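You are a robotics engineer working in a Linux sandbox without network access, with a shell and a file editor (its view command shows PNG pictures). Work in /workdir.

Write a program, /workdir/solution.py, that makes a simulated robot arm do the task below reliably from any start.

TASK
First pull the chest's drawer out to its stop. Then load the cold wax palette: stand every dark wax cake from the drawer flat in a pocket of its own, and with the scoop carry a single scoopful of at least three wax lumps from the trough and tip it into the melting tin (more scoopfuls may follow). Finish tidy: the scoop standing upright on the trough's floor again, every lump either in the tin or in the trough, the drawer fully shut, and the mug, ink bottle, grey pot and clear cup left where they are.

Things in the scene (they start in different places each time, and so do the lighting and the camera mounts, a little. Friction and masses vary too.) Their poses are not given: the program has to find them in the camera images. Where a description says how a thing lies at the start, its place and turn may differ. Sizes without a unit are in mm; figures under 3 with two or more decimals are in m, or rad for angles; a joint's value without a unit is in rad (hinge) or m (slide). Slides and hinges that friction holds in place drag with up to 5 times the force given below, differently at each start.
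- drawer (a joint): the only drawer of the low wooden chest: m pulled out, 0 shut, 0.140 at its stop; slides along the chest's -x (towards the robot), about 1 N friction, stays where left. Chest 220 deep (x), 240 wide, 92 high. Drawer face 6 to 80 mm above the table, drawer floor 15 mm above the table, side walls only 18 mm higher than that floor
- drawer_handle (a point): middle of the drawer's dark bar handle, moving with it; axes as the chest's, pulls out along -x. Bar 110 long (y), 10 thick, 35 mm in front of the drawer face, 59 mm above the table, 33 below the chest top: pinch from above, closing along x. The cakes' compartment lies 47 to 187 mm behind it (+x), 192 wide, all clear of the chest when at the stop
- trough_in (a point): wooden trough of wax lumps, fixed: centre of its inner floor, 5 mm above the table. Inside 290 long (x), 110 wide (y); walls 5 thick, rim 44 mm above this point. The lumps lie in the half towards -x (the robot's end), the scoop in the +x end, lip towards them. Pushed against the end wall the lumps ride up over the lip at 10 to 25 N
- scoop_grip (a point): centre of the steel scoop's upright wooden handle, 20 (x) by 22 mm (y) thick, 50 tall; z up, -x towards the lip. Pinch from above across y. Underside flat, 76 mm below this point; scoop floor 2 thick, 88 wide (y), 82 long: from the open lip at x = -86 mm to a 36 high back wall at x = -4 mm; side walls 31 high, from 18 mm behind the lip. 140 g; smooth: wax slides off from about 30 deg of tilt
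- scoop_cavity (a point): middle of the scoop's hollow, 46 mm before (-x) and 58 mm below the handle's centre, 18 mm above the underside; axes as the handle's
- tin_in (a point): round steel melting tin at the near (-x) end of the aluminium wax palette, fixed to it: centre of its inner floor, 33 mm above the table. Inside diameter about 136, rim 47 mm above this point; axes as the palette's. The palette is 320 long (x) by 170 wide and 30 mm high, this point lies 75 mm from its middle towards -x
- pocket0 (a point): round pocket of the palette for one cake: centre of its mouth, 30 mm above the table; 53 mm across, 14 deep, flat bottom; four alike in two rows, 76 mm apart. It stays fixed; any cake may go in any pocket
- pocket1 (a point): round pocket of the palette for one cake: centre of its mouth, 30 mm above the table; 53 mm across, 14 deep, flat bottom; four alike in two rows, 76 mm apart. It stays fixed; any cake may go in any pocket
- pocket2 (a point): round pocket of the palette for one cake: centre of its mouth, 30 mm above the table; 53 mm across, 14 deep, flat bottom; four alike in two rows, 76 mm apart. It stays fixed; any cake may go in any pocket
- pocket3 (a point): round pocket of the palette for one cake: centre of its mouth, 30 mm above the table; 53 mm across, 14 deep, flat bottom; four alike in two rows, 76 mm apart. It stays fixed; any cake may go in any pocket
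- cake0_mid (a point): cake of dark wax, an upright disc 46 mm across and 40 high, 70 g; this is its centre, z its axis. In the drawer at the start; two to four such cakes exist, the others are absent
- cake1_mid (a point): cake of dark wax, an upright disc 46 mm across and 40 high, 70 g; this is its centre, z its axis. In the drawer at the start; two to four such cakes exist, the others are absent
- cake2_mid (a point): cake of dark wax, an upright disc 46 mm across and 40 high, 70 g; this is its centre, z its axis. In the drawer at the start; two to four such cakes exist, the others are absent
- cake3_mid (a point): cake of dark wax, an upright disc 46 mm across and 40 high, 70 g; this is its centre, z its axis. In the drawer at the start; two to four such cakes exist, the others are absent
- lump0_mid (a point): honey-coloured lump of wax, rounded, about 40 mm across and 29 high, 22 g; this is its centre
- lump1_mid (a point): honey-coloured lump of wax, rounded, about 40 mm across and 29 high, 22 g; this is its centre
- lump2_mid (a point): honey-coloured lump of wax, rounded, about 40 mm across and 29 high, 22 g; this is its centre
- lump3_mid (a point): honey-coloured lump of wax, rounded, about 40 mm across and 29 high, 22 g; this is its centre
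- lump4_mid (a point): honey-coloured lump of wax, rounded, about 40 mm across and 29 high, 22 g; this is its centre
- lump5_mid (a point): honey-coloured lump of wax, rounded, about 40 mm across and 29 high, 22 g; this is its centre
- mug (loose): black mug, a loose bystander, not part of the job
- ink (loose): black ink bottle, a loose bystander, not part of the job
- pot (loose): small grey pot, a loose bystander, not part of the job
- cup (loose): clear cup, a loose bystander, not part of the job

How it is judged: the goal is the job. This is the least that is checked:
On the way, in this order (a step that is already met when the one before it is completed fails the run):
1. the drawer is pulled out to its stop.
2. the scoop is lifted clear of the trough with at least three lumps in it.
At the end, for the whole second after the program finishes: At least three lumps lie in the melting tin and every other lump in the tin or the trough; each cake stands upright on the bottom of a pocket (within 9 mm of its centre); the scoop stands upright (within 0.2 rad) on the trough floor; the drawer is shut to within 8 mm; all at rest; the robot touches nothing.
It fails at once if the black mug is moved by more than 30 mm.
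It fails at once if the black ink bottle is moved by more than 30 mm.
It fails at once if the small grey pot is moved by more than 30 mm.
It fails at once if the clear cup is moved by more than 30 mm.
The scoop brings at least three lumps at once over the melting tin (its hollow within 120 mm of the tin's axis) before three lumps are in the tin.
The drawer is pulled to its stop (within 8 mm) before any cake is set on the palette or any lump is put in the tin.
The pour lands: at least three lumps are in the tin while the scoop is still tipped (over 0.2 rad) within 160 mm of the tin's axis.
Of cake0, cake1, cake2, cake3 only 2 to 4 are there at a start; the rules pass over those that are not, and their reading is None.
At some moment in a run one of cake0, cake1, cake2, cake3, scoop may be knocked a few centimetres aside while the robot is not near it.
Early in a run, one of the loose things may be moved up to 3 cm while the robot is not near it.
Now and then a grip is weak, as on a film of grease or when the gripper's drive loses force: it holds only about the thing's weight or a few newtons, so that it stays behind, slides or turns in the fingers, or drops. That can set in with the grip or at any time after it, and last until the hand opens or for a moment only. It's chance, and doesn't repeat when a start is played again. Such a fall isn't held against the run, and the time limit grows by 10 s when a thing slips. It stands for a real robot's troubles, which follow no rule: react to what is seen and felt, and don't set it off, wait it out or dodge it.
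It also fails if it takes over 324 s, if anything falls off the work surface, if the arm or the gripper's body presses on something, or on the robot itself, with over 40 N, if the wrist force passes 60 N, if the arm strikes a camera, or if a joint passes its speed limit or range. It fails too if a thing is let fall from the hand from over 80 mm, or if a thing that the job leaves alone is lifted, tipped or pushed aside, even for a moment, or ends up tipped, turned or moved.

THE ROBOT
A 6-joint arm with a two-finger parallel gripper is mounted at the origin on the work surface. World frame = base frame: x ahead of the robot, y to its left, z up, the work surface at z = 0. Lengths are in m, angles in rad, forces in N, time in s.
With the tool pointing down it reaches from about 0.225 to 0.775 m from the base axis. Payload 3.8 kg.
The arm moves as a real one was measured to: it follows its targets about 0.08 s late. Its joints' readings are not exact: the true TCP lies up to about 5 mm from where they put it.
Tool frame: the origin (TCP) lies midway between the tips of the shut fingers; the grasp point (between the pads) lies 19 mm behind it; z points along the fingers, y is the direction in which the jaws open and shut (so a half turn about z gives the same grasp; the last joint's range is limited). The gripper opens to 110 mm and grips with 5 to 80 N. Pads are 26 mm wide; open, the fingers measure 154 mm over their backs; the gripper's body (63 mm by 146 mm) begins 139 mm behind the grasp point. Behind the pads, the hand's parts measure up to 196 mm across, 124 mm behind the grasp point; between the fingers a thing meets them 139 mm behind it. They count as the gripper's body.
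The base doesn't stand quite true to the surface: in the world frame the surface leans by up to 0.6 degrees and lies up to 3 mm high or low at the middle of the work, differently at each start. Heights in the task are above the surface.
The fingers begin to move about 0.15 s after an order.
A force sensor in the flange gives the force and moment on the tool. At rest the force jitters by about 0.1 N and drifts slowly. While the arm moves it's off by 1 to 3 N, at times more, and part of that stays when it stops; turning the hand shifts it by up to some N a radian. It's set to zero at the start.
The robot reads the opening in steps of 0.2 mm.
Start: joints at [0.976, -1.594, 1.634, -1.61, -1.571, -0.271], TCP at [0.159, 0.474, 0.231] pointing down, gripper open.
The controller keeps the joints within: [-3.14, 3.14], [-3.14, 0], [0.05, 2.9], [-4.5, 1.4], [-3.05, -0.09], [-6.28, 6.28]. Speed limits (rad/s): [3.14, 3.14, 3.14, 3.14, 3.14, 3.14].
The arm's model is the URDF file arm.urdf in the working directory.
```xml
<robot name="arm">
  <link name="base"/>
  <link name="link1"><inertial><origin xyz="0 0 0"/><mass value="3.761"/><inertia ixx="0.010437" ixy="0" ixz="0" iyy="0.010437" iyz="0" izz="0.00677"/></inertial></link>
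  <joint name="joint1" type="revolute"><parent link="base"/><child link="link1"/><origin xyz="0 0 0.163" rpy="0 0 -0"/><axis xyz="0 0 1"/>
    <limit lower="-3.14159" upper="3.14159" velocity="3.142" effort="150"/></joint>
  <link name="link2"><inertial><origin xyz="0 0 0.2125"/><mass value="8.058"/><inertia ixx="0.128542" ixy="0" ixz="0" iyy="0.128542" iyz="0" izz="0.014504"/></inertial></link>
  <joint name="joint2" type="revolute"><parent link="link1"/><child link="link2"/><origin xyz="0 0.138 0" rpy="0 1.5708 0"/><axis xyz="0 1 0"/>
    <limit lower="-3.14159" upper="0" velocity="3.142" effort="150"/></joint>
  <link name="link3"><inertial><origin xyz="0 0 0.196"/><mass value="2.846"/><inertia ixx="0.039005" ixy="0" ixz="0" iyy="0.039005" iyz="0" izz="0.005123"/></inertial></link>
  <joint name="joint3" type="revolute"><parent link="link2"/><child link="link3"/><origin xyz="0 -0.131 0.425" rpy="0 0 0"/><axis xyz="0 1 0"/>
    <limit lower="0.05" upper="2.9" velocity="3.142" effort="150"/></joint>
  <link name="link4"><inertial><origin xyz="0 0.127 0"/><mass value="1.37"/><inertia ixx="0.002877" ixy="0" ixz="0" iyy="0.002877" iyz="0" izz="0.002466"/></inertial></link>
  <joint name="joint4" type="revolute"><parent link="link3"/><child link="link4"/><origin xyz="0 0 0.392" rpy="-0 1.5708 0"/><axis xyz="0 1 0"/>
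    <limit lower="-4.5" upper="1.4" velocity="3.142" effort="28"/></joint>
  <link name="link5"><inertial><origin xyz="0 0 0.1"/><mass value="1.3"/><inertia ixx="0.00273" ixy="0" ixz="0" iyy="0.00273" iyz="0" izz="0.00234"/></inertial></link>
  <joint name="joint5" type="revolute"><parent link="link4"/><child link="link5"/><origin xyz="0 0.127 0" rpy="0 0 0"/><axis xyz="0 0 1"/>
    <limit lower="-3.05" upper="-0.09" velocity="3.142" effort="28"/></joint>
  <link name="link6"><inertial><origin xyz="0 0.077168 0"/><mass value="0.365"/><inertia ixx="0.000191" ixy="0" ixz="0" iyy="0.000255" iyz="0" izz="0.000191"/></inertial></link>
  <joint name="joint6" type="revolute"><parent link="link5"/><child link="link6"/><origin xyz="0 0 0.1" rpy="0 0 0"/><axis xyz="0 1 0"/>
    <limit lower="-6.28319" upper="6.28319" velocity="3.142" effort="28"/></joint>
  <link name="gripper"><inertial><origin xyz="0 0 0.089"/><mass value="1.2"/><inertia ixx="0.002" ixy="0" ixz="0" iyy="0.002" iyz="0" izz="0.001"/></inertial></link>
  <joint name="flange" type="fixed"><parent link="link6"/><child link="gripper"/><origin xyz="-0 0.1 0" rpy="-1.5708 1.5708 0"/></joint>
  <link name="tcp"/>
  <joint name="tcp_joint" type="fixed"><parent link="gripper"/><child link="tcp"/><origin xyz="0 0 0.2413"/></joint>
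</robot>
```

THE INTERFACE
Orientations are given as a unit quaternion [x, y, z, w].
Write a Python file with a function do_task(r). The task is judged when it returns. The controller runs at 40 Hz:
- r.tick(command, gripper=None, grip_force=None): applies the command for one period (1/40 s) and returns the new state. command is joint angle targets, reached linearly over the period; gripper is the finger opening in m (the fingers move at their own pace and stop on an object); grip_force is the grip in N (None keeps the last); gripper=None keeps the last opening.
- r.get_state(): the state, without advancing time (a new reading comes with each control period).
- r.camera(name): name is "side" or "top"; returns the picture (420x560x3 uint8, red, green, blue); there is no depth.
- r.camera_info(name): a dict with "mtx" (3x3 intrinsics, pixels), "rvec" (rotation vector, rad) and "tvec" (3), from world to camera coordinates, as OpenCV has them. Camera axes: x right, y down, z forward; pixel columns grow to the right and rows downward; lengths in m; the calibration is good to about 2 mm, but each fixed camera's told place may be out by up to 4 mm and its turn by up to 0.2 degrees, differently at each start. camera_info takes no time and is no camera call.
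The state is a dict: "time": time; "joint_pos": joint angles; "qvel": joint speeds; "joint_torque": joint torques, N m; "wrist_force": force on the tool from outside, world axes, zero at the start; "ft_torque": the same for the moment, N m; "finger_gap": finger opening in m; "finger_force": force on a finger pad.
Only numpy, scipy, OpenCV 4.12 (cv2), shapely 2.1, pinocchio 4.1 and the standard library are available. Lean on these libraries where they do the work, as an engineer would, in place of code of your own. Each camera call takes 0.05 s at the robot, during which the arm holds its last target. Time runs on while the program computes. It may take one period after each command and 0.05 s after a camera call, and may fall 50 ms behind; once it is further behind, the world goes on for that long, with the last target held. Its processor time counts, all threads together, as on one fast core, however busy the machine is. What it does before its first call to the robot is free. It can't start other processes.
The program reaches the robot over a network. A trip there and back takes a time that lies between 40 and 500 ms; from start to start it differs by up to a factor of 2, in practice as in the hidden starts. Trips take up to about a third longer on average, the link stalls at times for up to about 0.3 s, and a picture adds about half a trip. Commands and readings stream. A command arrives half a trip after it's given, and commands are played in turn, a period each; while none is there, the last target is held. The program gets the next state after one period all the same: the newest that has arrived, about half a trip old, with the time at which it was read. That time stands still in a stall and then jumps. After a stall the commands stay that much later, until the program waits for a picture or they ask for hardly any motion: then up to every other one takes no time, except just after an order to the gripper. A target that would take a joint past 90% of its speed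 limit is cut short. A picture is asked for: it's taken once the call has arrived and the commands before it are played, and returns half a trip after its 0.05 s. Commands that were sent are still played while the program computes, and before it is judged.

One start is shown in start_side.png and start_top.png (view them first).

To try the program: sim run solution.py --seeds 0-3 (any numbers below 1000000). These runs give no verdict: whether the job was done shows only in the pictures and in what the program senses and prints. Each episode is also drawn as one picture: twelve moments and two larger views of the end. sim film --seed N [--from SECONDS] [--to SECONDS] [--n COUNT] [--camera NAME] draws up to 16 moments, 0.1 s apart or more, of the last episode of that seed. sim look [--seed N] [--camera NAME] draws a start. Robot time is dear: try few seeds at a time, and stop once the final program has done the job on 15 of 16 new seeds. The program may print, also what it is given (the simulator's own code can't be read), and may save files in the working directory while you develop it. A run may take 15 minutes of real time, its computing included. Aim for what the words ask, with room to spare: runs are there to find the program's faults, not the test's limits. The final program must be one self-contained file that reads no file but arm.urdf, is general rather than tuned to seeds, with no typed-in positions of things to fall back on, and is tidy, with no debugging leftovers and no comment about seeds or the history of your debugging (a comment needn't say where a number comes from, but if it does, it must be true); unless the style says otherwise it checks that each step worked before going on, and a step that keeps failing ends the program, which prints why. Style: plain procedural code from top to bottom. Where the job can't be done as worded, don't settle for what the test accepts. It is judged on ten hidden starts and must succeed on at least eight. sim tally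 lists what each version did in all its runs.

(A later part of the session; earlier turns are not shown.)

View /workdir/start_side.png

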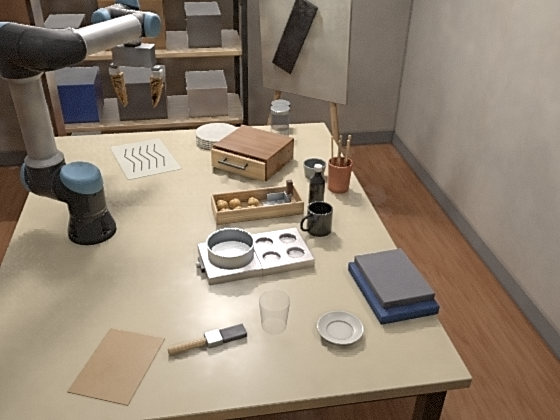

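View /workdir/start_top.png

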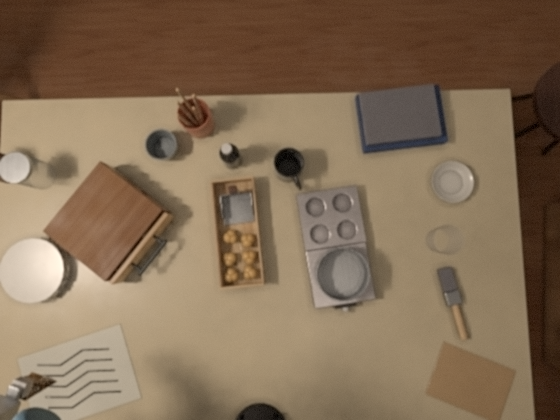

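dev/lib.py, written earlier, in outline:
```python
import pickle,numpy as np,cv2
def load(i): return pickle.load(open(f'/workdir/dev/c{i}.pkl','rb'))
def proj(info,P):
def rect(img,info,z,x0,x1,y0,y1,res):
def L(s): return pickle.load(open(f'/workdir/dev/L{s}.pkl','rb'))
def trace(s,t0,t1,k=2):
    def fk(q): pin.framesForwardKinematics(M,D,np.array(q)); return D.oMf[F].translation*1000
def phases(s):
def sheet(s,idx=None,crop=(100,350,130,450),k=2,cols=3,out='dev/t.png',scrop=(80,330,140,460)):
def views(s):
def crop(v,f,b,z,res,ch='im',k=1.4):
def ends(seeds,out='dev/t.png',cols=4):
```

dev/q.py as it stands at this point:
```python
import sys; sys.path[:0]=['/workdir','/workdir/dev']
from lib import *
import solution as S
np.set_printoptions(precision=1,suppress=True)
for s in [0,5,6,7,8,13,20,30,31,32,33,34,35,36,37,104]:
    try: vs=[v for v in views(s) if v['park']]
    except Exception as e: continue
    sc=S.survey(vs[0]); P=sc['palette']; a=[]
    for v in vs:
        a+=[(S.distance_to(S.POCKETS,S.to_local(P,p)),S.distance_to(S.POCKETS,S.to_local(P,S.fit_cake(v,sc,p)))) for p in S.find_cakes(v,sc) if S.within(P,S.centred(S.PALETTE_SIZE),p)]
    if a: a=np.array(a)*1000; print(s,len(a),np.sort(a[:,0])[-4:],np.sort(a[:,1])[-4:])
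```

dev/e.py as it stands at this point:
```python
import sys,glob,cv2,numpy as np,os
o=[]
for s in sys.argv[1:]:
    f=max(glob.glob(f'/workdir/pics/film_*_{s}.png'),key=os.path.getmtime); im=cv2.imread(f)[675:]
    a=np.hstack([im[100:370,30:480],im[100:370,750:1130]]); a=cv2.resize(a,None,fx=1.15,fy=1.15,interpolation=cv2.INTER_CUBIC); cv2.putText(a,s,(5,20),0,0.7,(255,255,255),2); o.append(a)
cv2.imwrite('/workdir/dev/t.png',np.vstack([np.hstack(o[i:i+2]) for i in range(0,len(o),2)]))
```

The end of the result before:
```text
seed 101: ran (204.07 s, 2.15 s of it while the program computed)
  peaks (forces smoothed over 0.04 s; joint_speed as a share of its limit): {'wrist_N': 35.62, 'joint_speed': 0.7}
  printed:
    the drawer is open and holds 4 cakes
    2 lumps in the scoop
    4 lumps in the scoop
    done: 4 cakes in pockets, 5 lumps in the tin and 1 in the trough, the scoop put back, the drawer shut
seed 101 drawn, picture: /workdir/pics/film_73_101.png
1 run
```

```bash
cd /workdir && cat > dev/q.py <<'E'
import sys; sys.path[:0]=['/workdir','/workdir/dev']
from lib import *
n=len(L(101)['ims'])//2
sheet(101,range(n-6,n),crop=(130,340,290,480),k=2.4,cols=3)
E
python dev/q.py
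```

View /workdir/dev/t.png

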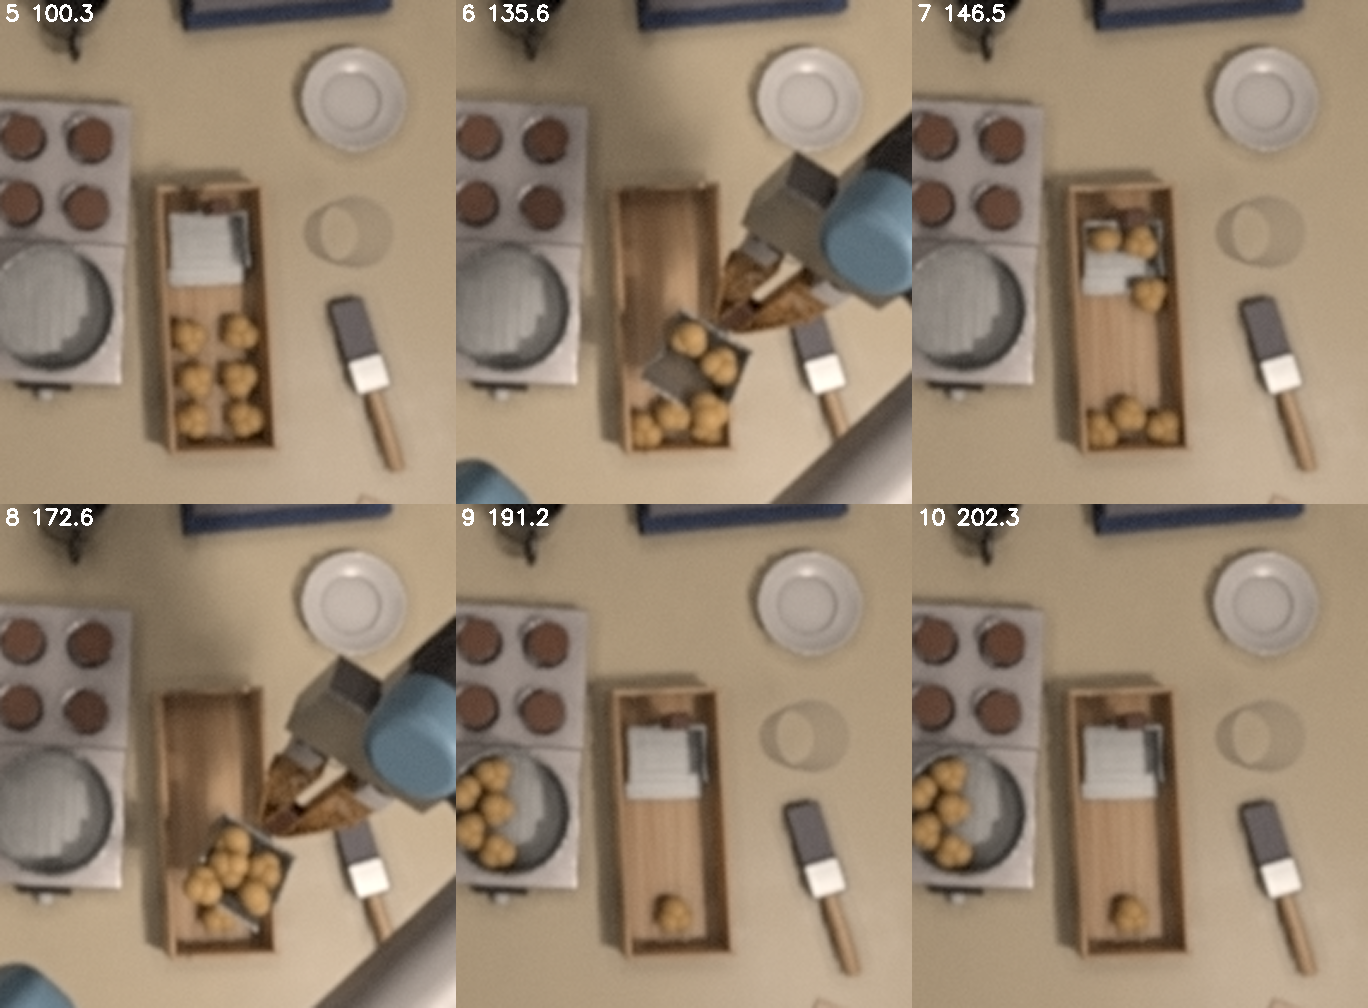

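```bash
cd /workdir && md5sum solution.py; sim run solution.py --seeds 108-111 | grep -v drawn
```

```text
e9dfce72d74c42449954a8b901a564e5  solution.py
seed 108: ran (153.88 s, 1.95 s of it while the program computed)
  peaks (forces smoothed over 0.04 s; joint_speed as a share of its limit): {'wrist_N': 31.16, 'joint_speed': 0.7}
  printed:
    the drawer is open and holds 4 cakes
    4 lumps in the scoop
    done: 4 cakes in pockets, 4 lumps in the tin and 2 in the trough, the scoop put back, the drawer shut
seed 109: ran (133.3 s, 1.21 s of it while the program computed)
  peaks (forces smoothed over 0.04 s; joint_speed as a share of its limit): {'wrist_N': 33.1, 'joint_speed': 0.6}
  printed:
    the drawer is open and holds 2 cakes
    4 lumps in the scoop
    done: 2 cakes in pockets, 4 lumps in the tin and 2 in the trough, the scoop put back, the drawer shut
seed 110: ran (193.22 s, 2.58 s of it while the program computed)
  peaks (forces smoothed over 0.04 s; joint_speed as a share of its limit): {'wrist_N': 26.64, 'joint_speed': 0.67}
  printed:
    the drawer is open and holds 4 cakes
    no firm grip
    no firm grip
    4 lumps in the scoop
    done: 4 cakes in pockets, 4 lumps in the tin and 2 in the trough, the scoop put back, the drawer shut
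seed 111: ran (139.03 s, 1.41 s of it while the program computed)
  peaks (forces smoothed over 0.04 s; joint_speed as a share of its limit): {'wrist_N': 31.38, 'joint_speed': 0.58}
  printed:
    the drawer is open and holds 2 cakes
    no firm grip
    4 lumps in the scoop
    done: 2 cakes in pockets, 4 lumps in the tin and 2 in the trough, the scoop put back, the drawer shut
4 run
```

```bash
cd /workdir && sim run solution.py --seeds 112-115 | grep -v drawn; python dev/e.py 108 109 110 111 112 113 114 115; sim tally | tail -1
```

View /workdir/dev/t.png

```text
seed 112: ran (170.2 s, 2.04 s of it while the program computed)
  peaks (forces smoothed over 0.04 s; joint_speed as a share of its limit): {'wrist_N': 27.18, 'joint_speed': 0.57}
  printed:
    the drawer is open and holds 4 cakes
    4 lumps in the scoop
    done: 4 cakes in pockets, 4 lumps in the tin and 2 in the trough, the scoop put back, the drawer shut
seed 113: ran (160.41 s, 2.12 s of it while the program computed)
  peaks (forces smoothed over 0.04 s; joint_speed as a share of its limit): {'wrist_N': 29.51, 'joint_speed': 0.66}
  printed:
    the drawer is open and holds 4 cakes
    no firm grip
    4 lumps in the scoop
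    done: 4 cakes in pockets, 4 lumps in the tin and 2 in the trough, the scoop put back, the drawer shut
seed 114: ran (179.41 s, 1.46 s of it while the program computed)
  peaks (forces smoothed over 0.04 s; joint_speed as a share of its limit): {'wrist_N': 32.74, 'joint_speed': 0.68}
  printed:
    the drawer is open and holds 2 cakes
    the cake does not go in; setting it aside to grip it anew
    4 lumps in the scoop
    done: 2 cakes in pockets, 4 lumps in the tin and 2 in the trough, the scoop put back, the drawer shut
seed 115: ran (121.38 s, 1.23 s of it while the program computed)
  peaks (forces smoothed over 0.04 s; joint_speed as a share of its limit): {'wrist_N': 27.59, 'joint_speed': 0.67}
  printed:
    the drawer is open and holds 2 cakes
    4 lumps in the scoop
    done: 2 cakes in pockets, 4 lumps in the tin and 2 in the trough, the scoop put back, the drawer shut
4 run
version 28, solution.py as it stands: 8 runs, on seeds 108-115; peak wrist force 33 N, highest fall 65 mm, largest shift of a thing to be left alone 0 mm
```

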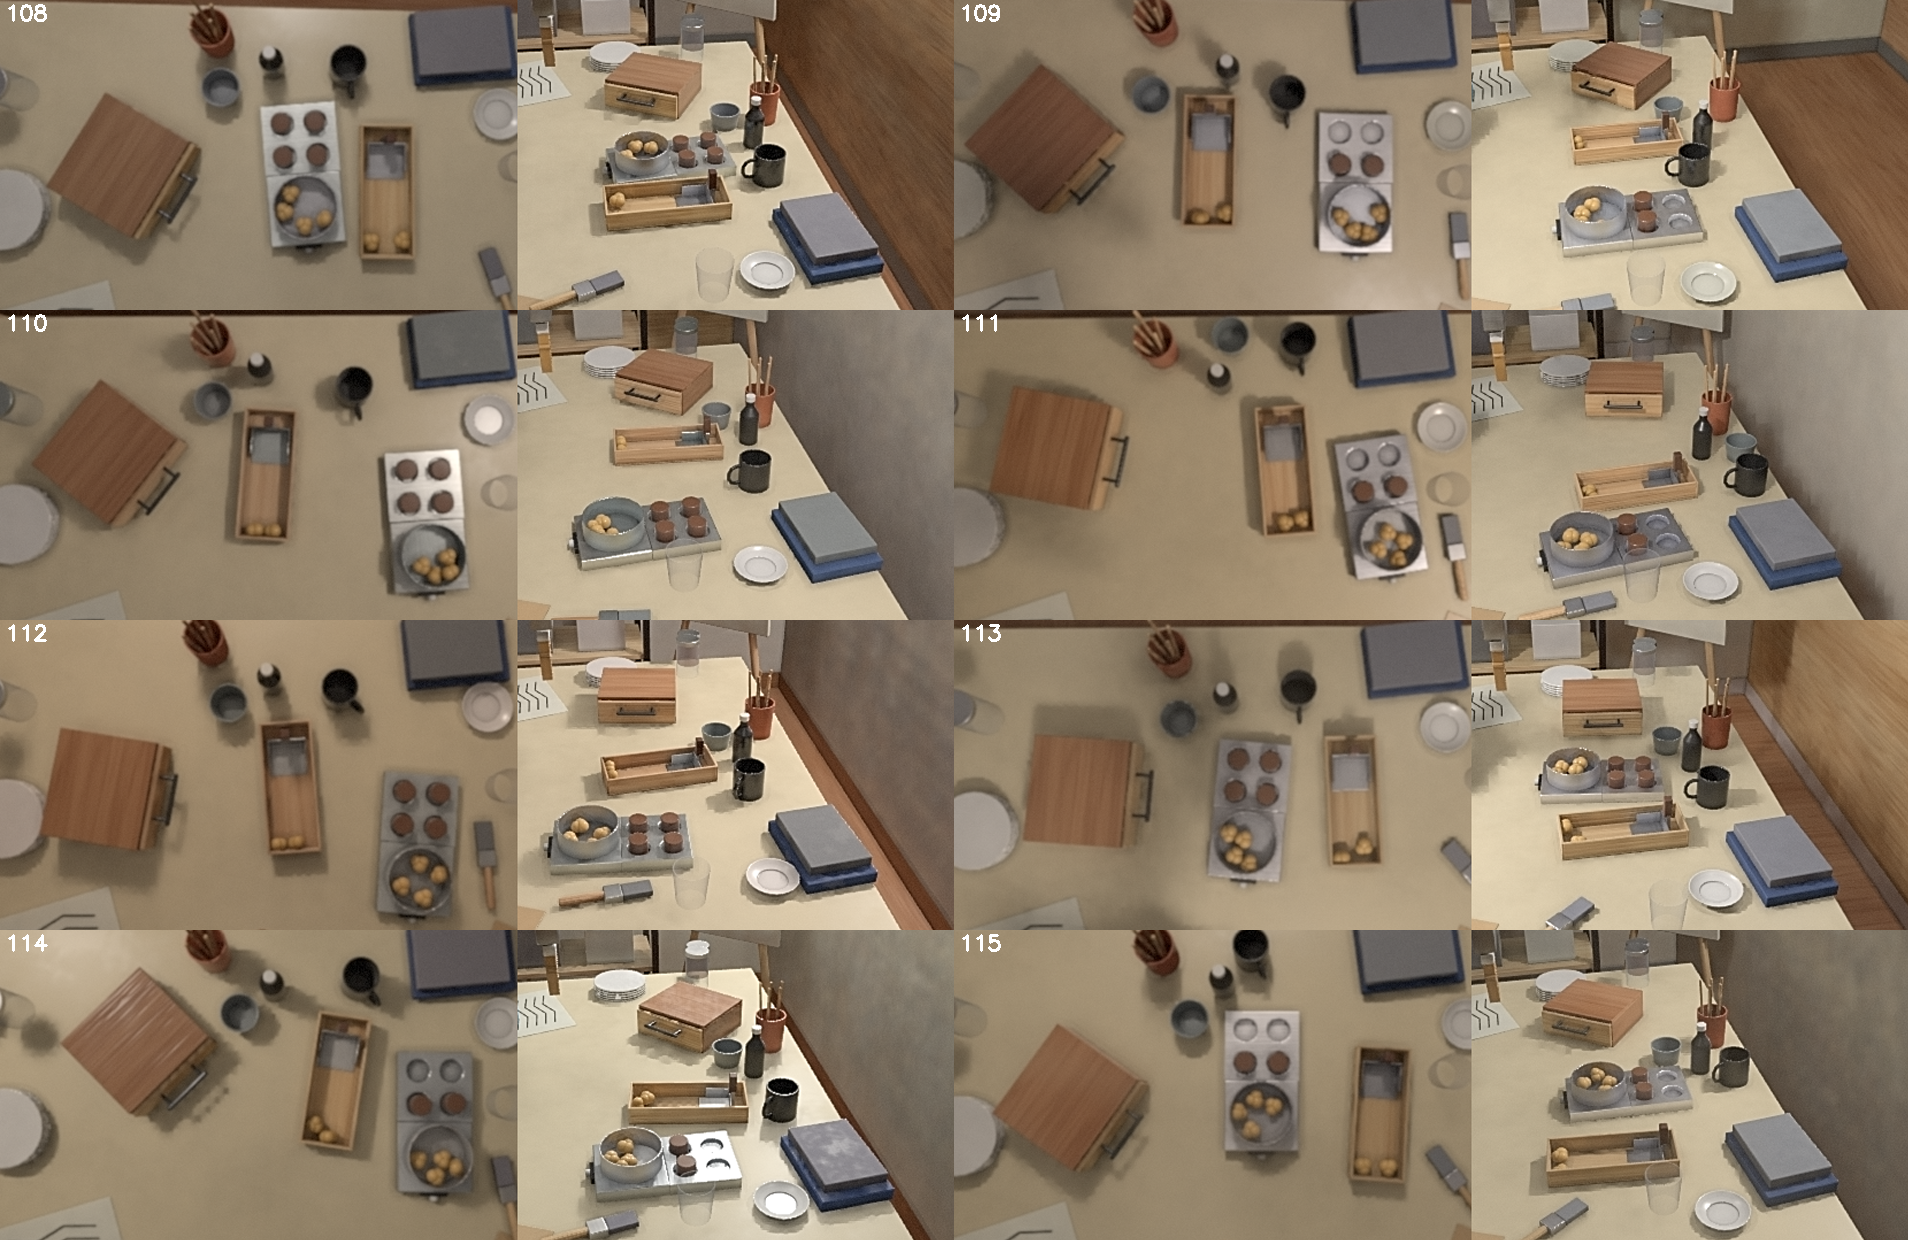

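```bash
cd /workdir && sim run solution.py --seeds 116-119 | grep -v drawn; sim run solution.py --seeds 120-123 | grep -v drawn; python dev/e.py 116 117 118 119 120 121 122 123; sim tally | tail -1
```

View /workdir/dev/t.png

```text
seed 116: ran (131.61 s, 1.22 s of it while the program computed)
  peaks (forces smoothed over 0.04 s; joint_speed as a share of its limit): {'wrist_N': 31.99, 'joint_speed': 0.69}
  printed:
    the drawer is open and holds 2 cakes
    3 lumps in the scoop
    done: 2 cakes in pockets, 3 lumps in the tin and 3 in the trough, the scoop put back, the drawer shut
seed 117: ran (138.41 s, 1.53 s of it while the program computed)
  peaks (forces smoothed over 0.04 s; joint_speed as a share of its limit): {'wrist_N': 33.6, 'joint_speed': 0.7}
  printed:
    the drawer is open and holds 3 cakes
    4 lumps in the scoop
    done: 3 cakes in pockets, 4 lumps in the tin and 2 in the trough, the scoop put back, the drawer shut
seed 118: ran (162.8 s, 2.0 s of it while the program computed)
  peaks (forces smoothed over 0.04 s; joint_speed as a share of its limit): {'wrist_N': 34.15, 'joint_speed': 0.69}
  printed:
    the drawer is open and holds 4 cakes
    4 lumps in the scoop
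    done: 4 cakes in pockets, 4 lumps in the tin and 2 in the trough, the scoop put back, the drawer shut
seed 119: ran (149.89 s, 1.53 s of it while the program computed)
  peaks (forces smoothed over 0.04 s; joint_speed as a share of its limit): {'wrist_N': 27.18, 'joint_speed': 0.6}
  printed:
    the drawer is open and holds 3 cakes
    4 lumps in the scoop
    done: 3 cakes in pockets, 4 lumps in the tin and 2 in the trough, the scoop put back, the drawer shut
4 run
seed 120: ran (146.41 s, 1.52 s of it while the program computed)
  peaks (forces smoothed over 0.04 s; joint_speed as a share of its limit): {'wrist_N': 32.22, 'joint_speed': 0.57}
  printed:
    the drawer is open and holds 3 cakes
    4 lumps in the scoop
    done: 3 cakes in pockets, 4 lumps in the tin and 2 in the trough, the scoop put back, the drawer shut
seed 121: ran (155.29 s, 1.92 s of it while the program computed)
  peaks (forces smoothed over 0.04 s; joint_speed as a share of its limit): {'wrist_N': 27.91, 'joint_speed': 0.7}
  printed:
    the drawer is open and holds 4 cakes
    4 lumps in the scoop
    done: 4 cakes in pockets, 4 lumps in the tin and 2 in the trough, the scoop put back, the drawer shut
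seed 122: ran (138.87 s, 1.2 s of it while the program computed)
  peaks (forces smoothed over 0.04 s; joint_speed as a share of its limit): {'wrist_N': 28.07, 'joint_speed': 0.59}
  printed:
    the drawer is open and holds 2 cakes
    3 lumps in the scoop
    done: 2 cakes in pockets, 4 lumps in the tin and 2 in the trough, the scoop put back, the drawer shut
seed 123: ran (138.17 s, 1.53 s of it while the program computed)
  peaks (forces smoothed over 0.04 s; joint_speed as a share of its limit): {'wrist_N': 29.93, 'joint_speed': 0.69}
  printed:
    the drawer is open and holds 3 cakes
    4 lumps in the scoop
    done: 3 cakes in pockets, 4 lumps in the tin and 2 in the trough, the scoop put back, the drawer shut
4 run
version 28, solution.py as it stands: 16 runs, on seeds 108-123; peak wrist force 34 N, highest fall 68 mm, largest shift of a thing to be left alone 0 mm
```

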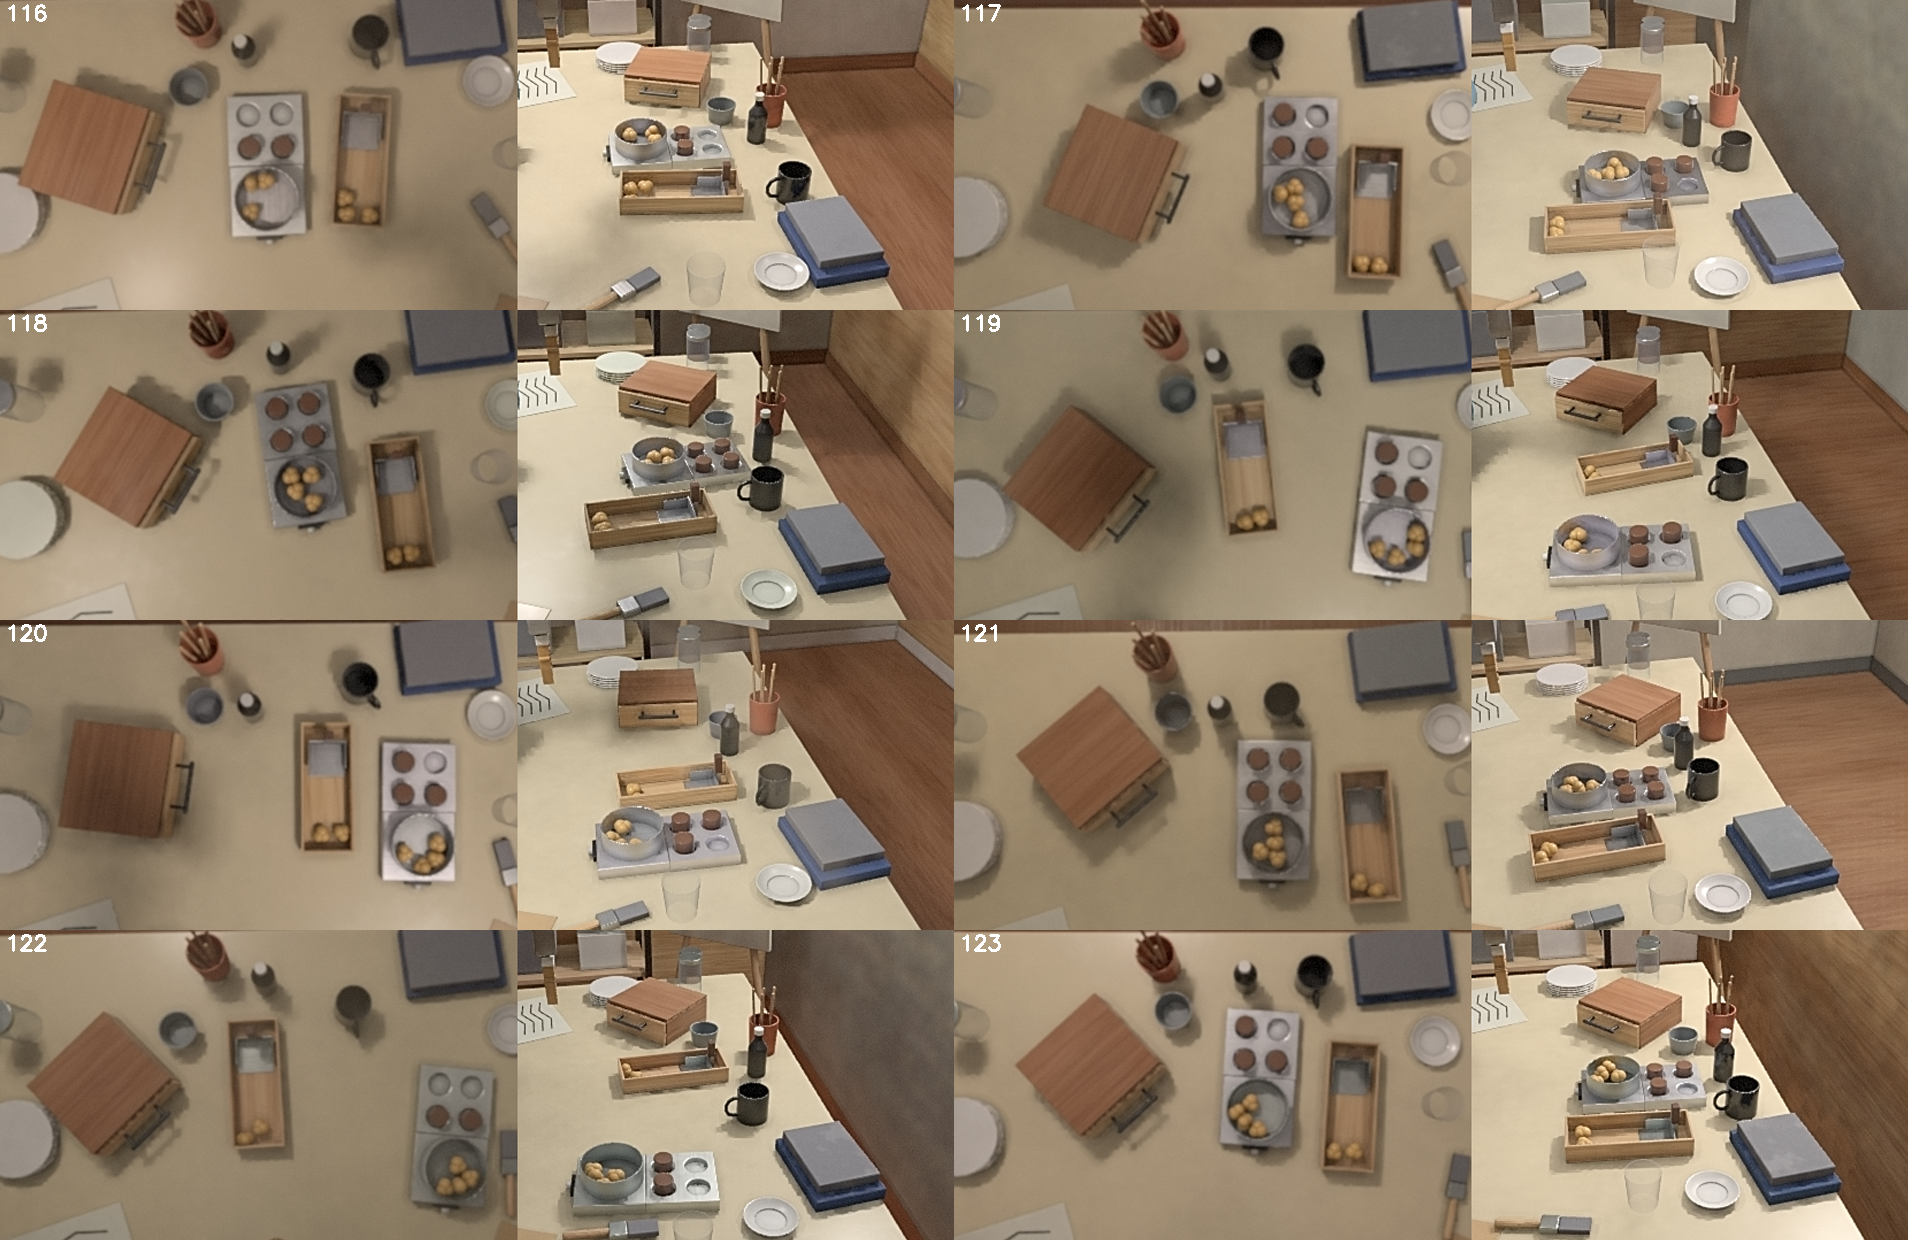

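```bash
cd /workdir && rm -f dev/films.txt; for p in 109:133 111:139 114:179 115:121 116:131 117:138 119:150 120:146 122:139 123:138; do s=${p%:*}; t=$(( ${p#*:} - 20 )); echo $s $(sim film --seed $s --from $t --to $((t+1)) --n 2 --camera top | awk '{print $2}') >> dev/films.txt; done; python - <<'E'
import cv2,numpy as np
o=[]
for l in open('/workdir/dev/films.txt'):
    s,f=l.split(); im=cv2.imread(f); 
    if not o: print(im.shape)
    h=im.shape[0]; w=int(h*4/3); a=im[:, :w][int(h*.25):int(h*.8), int(w*.1):int(w*.6)]; a=cv2.resize(a,(380,314),interpolation=cv2.INTER_CUBIC); cv2.putText(a,s,(5,20),0,0.7,(255,255,255),2); o.append(a)
cv2.imwrite('/workdir/dev/t.png',np.vstack([np.hstack(o[:5]),np.hstack(o[5:])]))
E
md5sum solution.py; grep -n -i "seed\|debug\|todo\|open(" solution.py
```

View /workdir/dev/t.png

```text
(450, 1200, 3)
e9dfce72d74c42449954a8b901a564e5  solution.py
```

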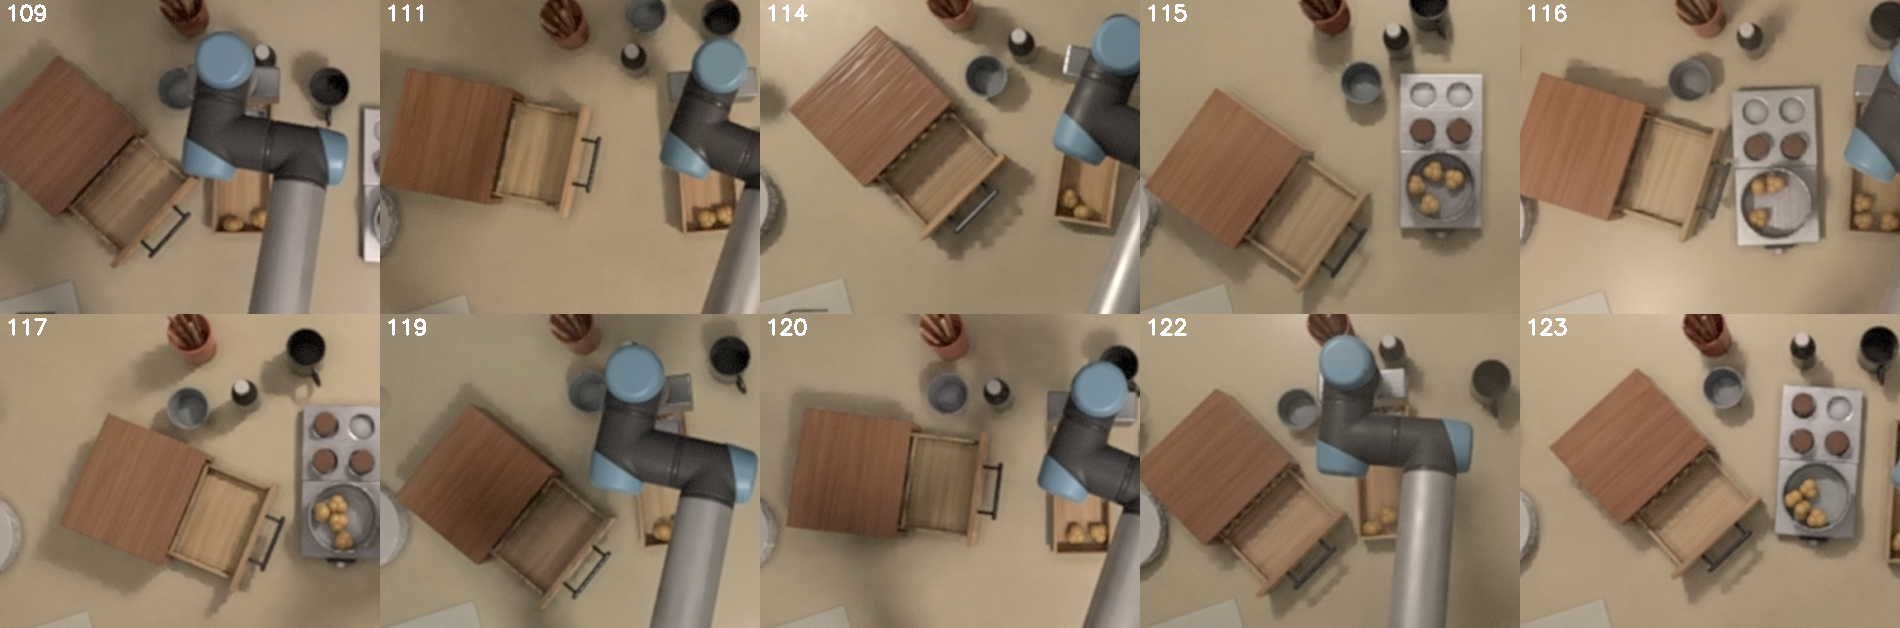

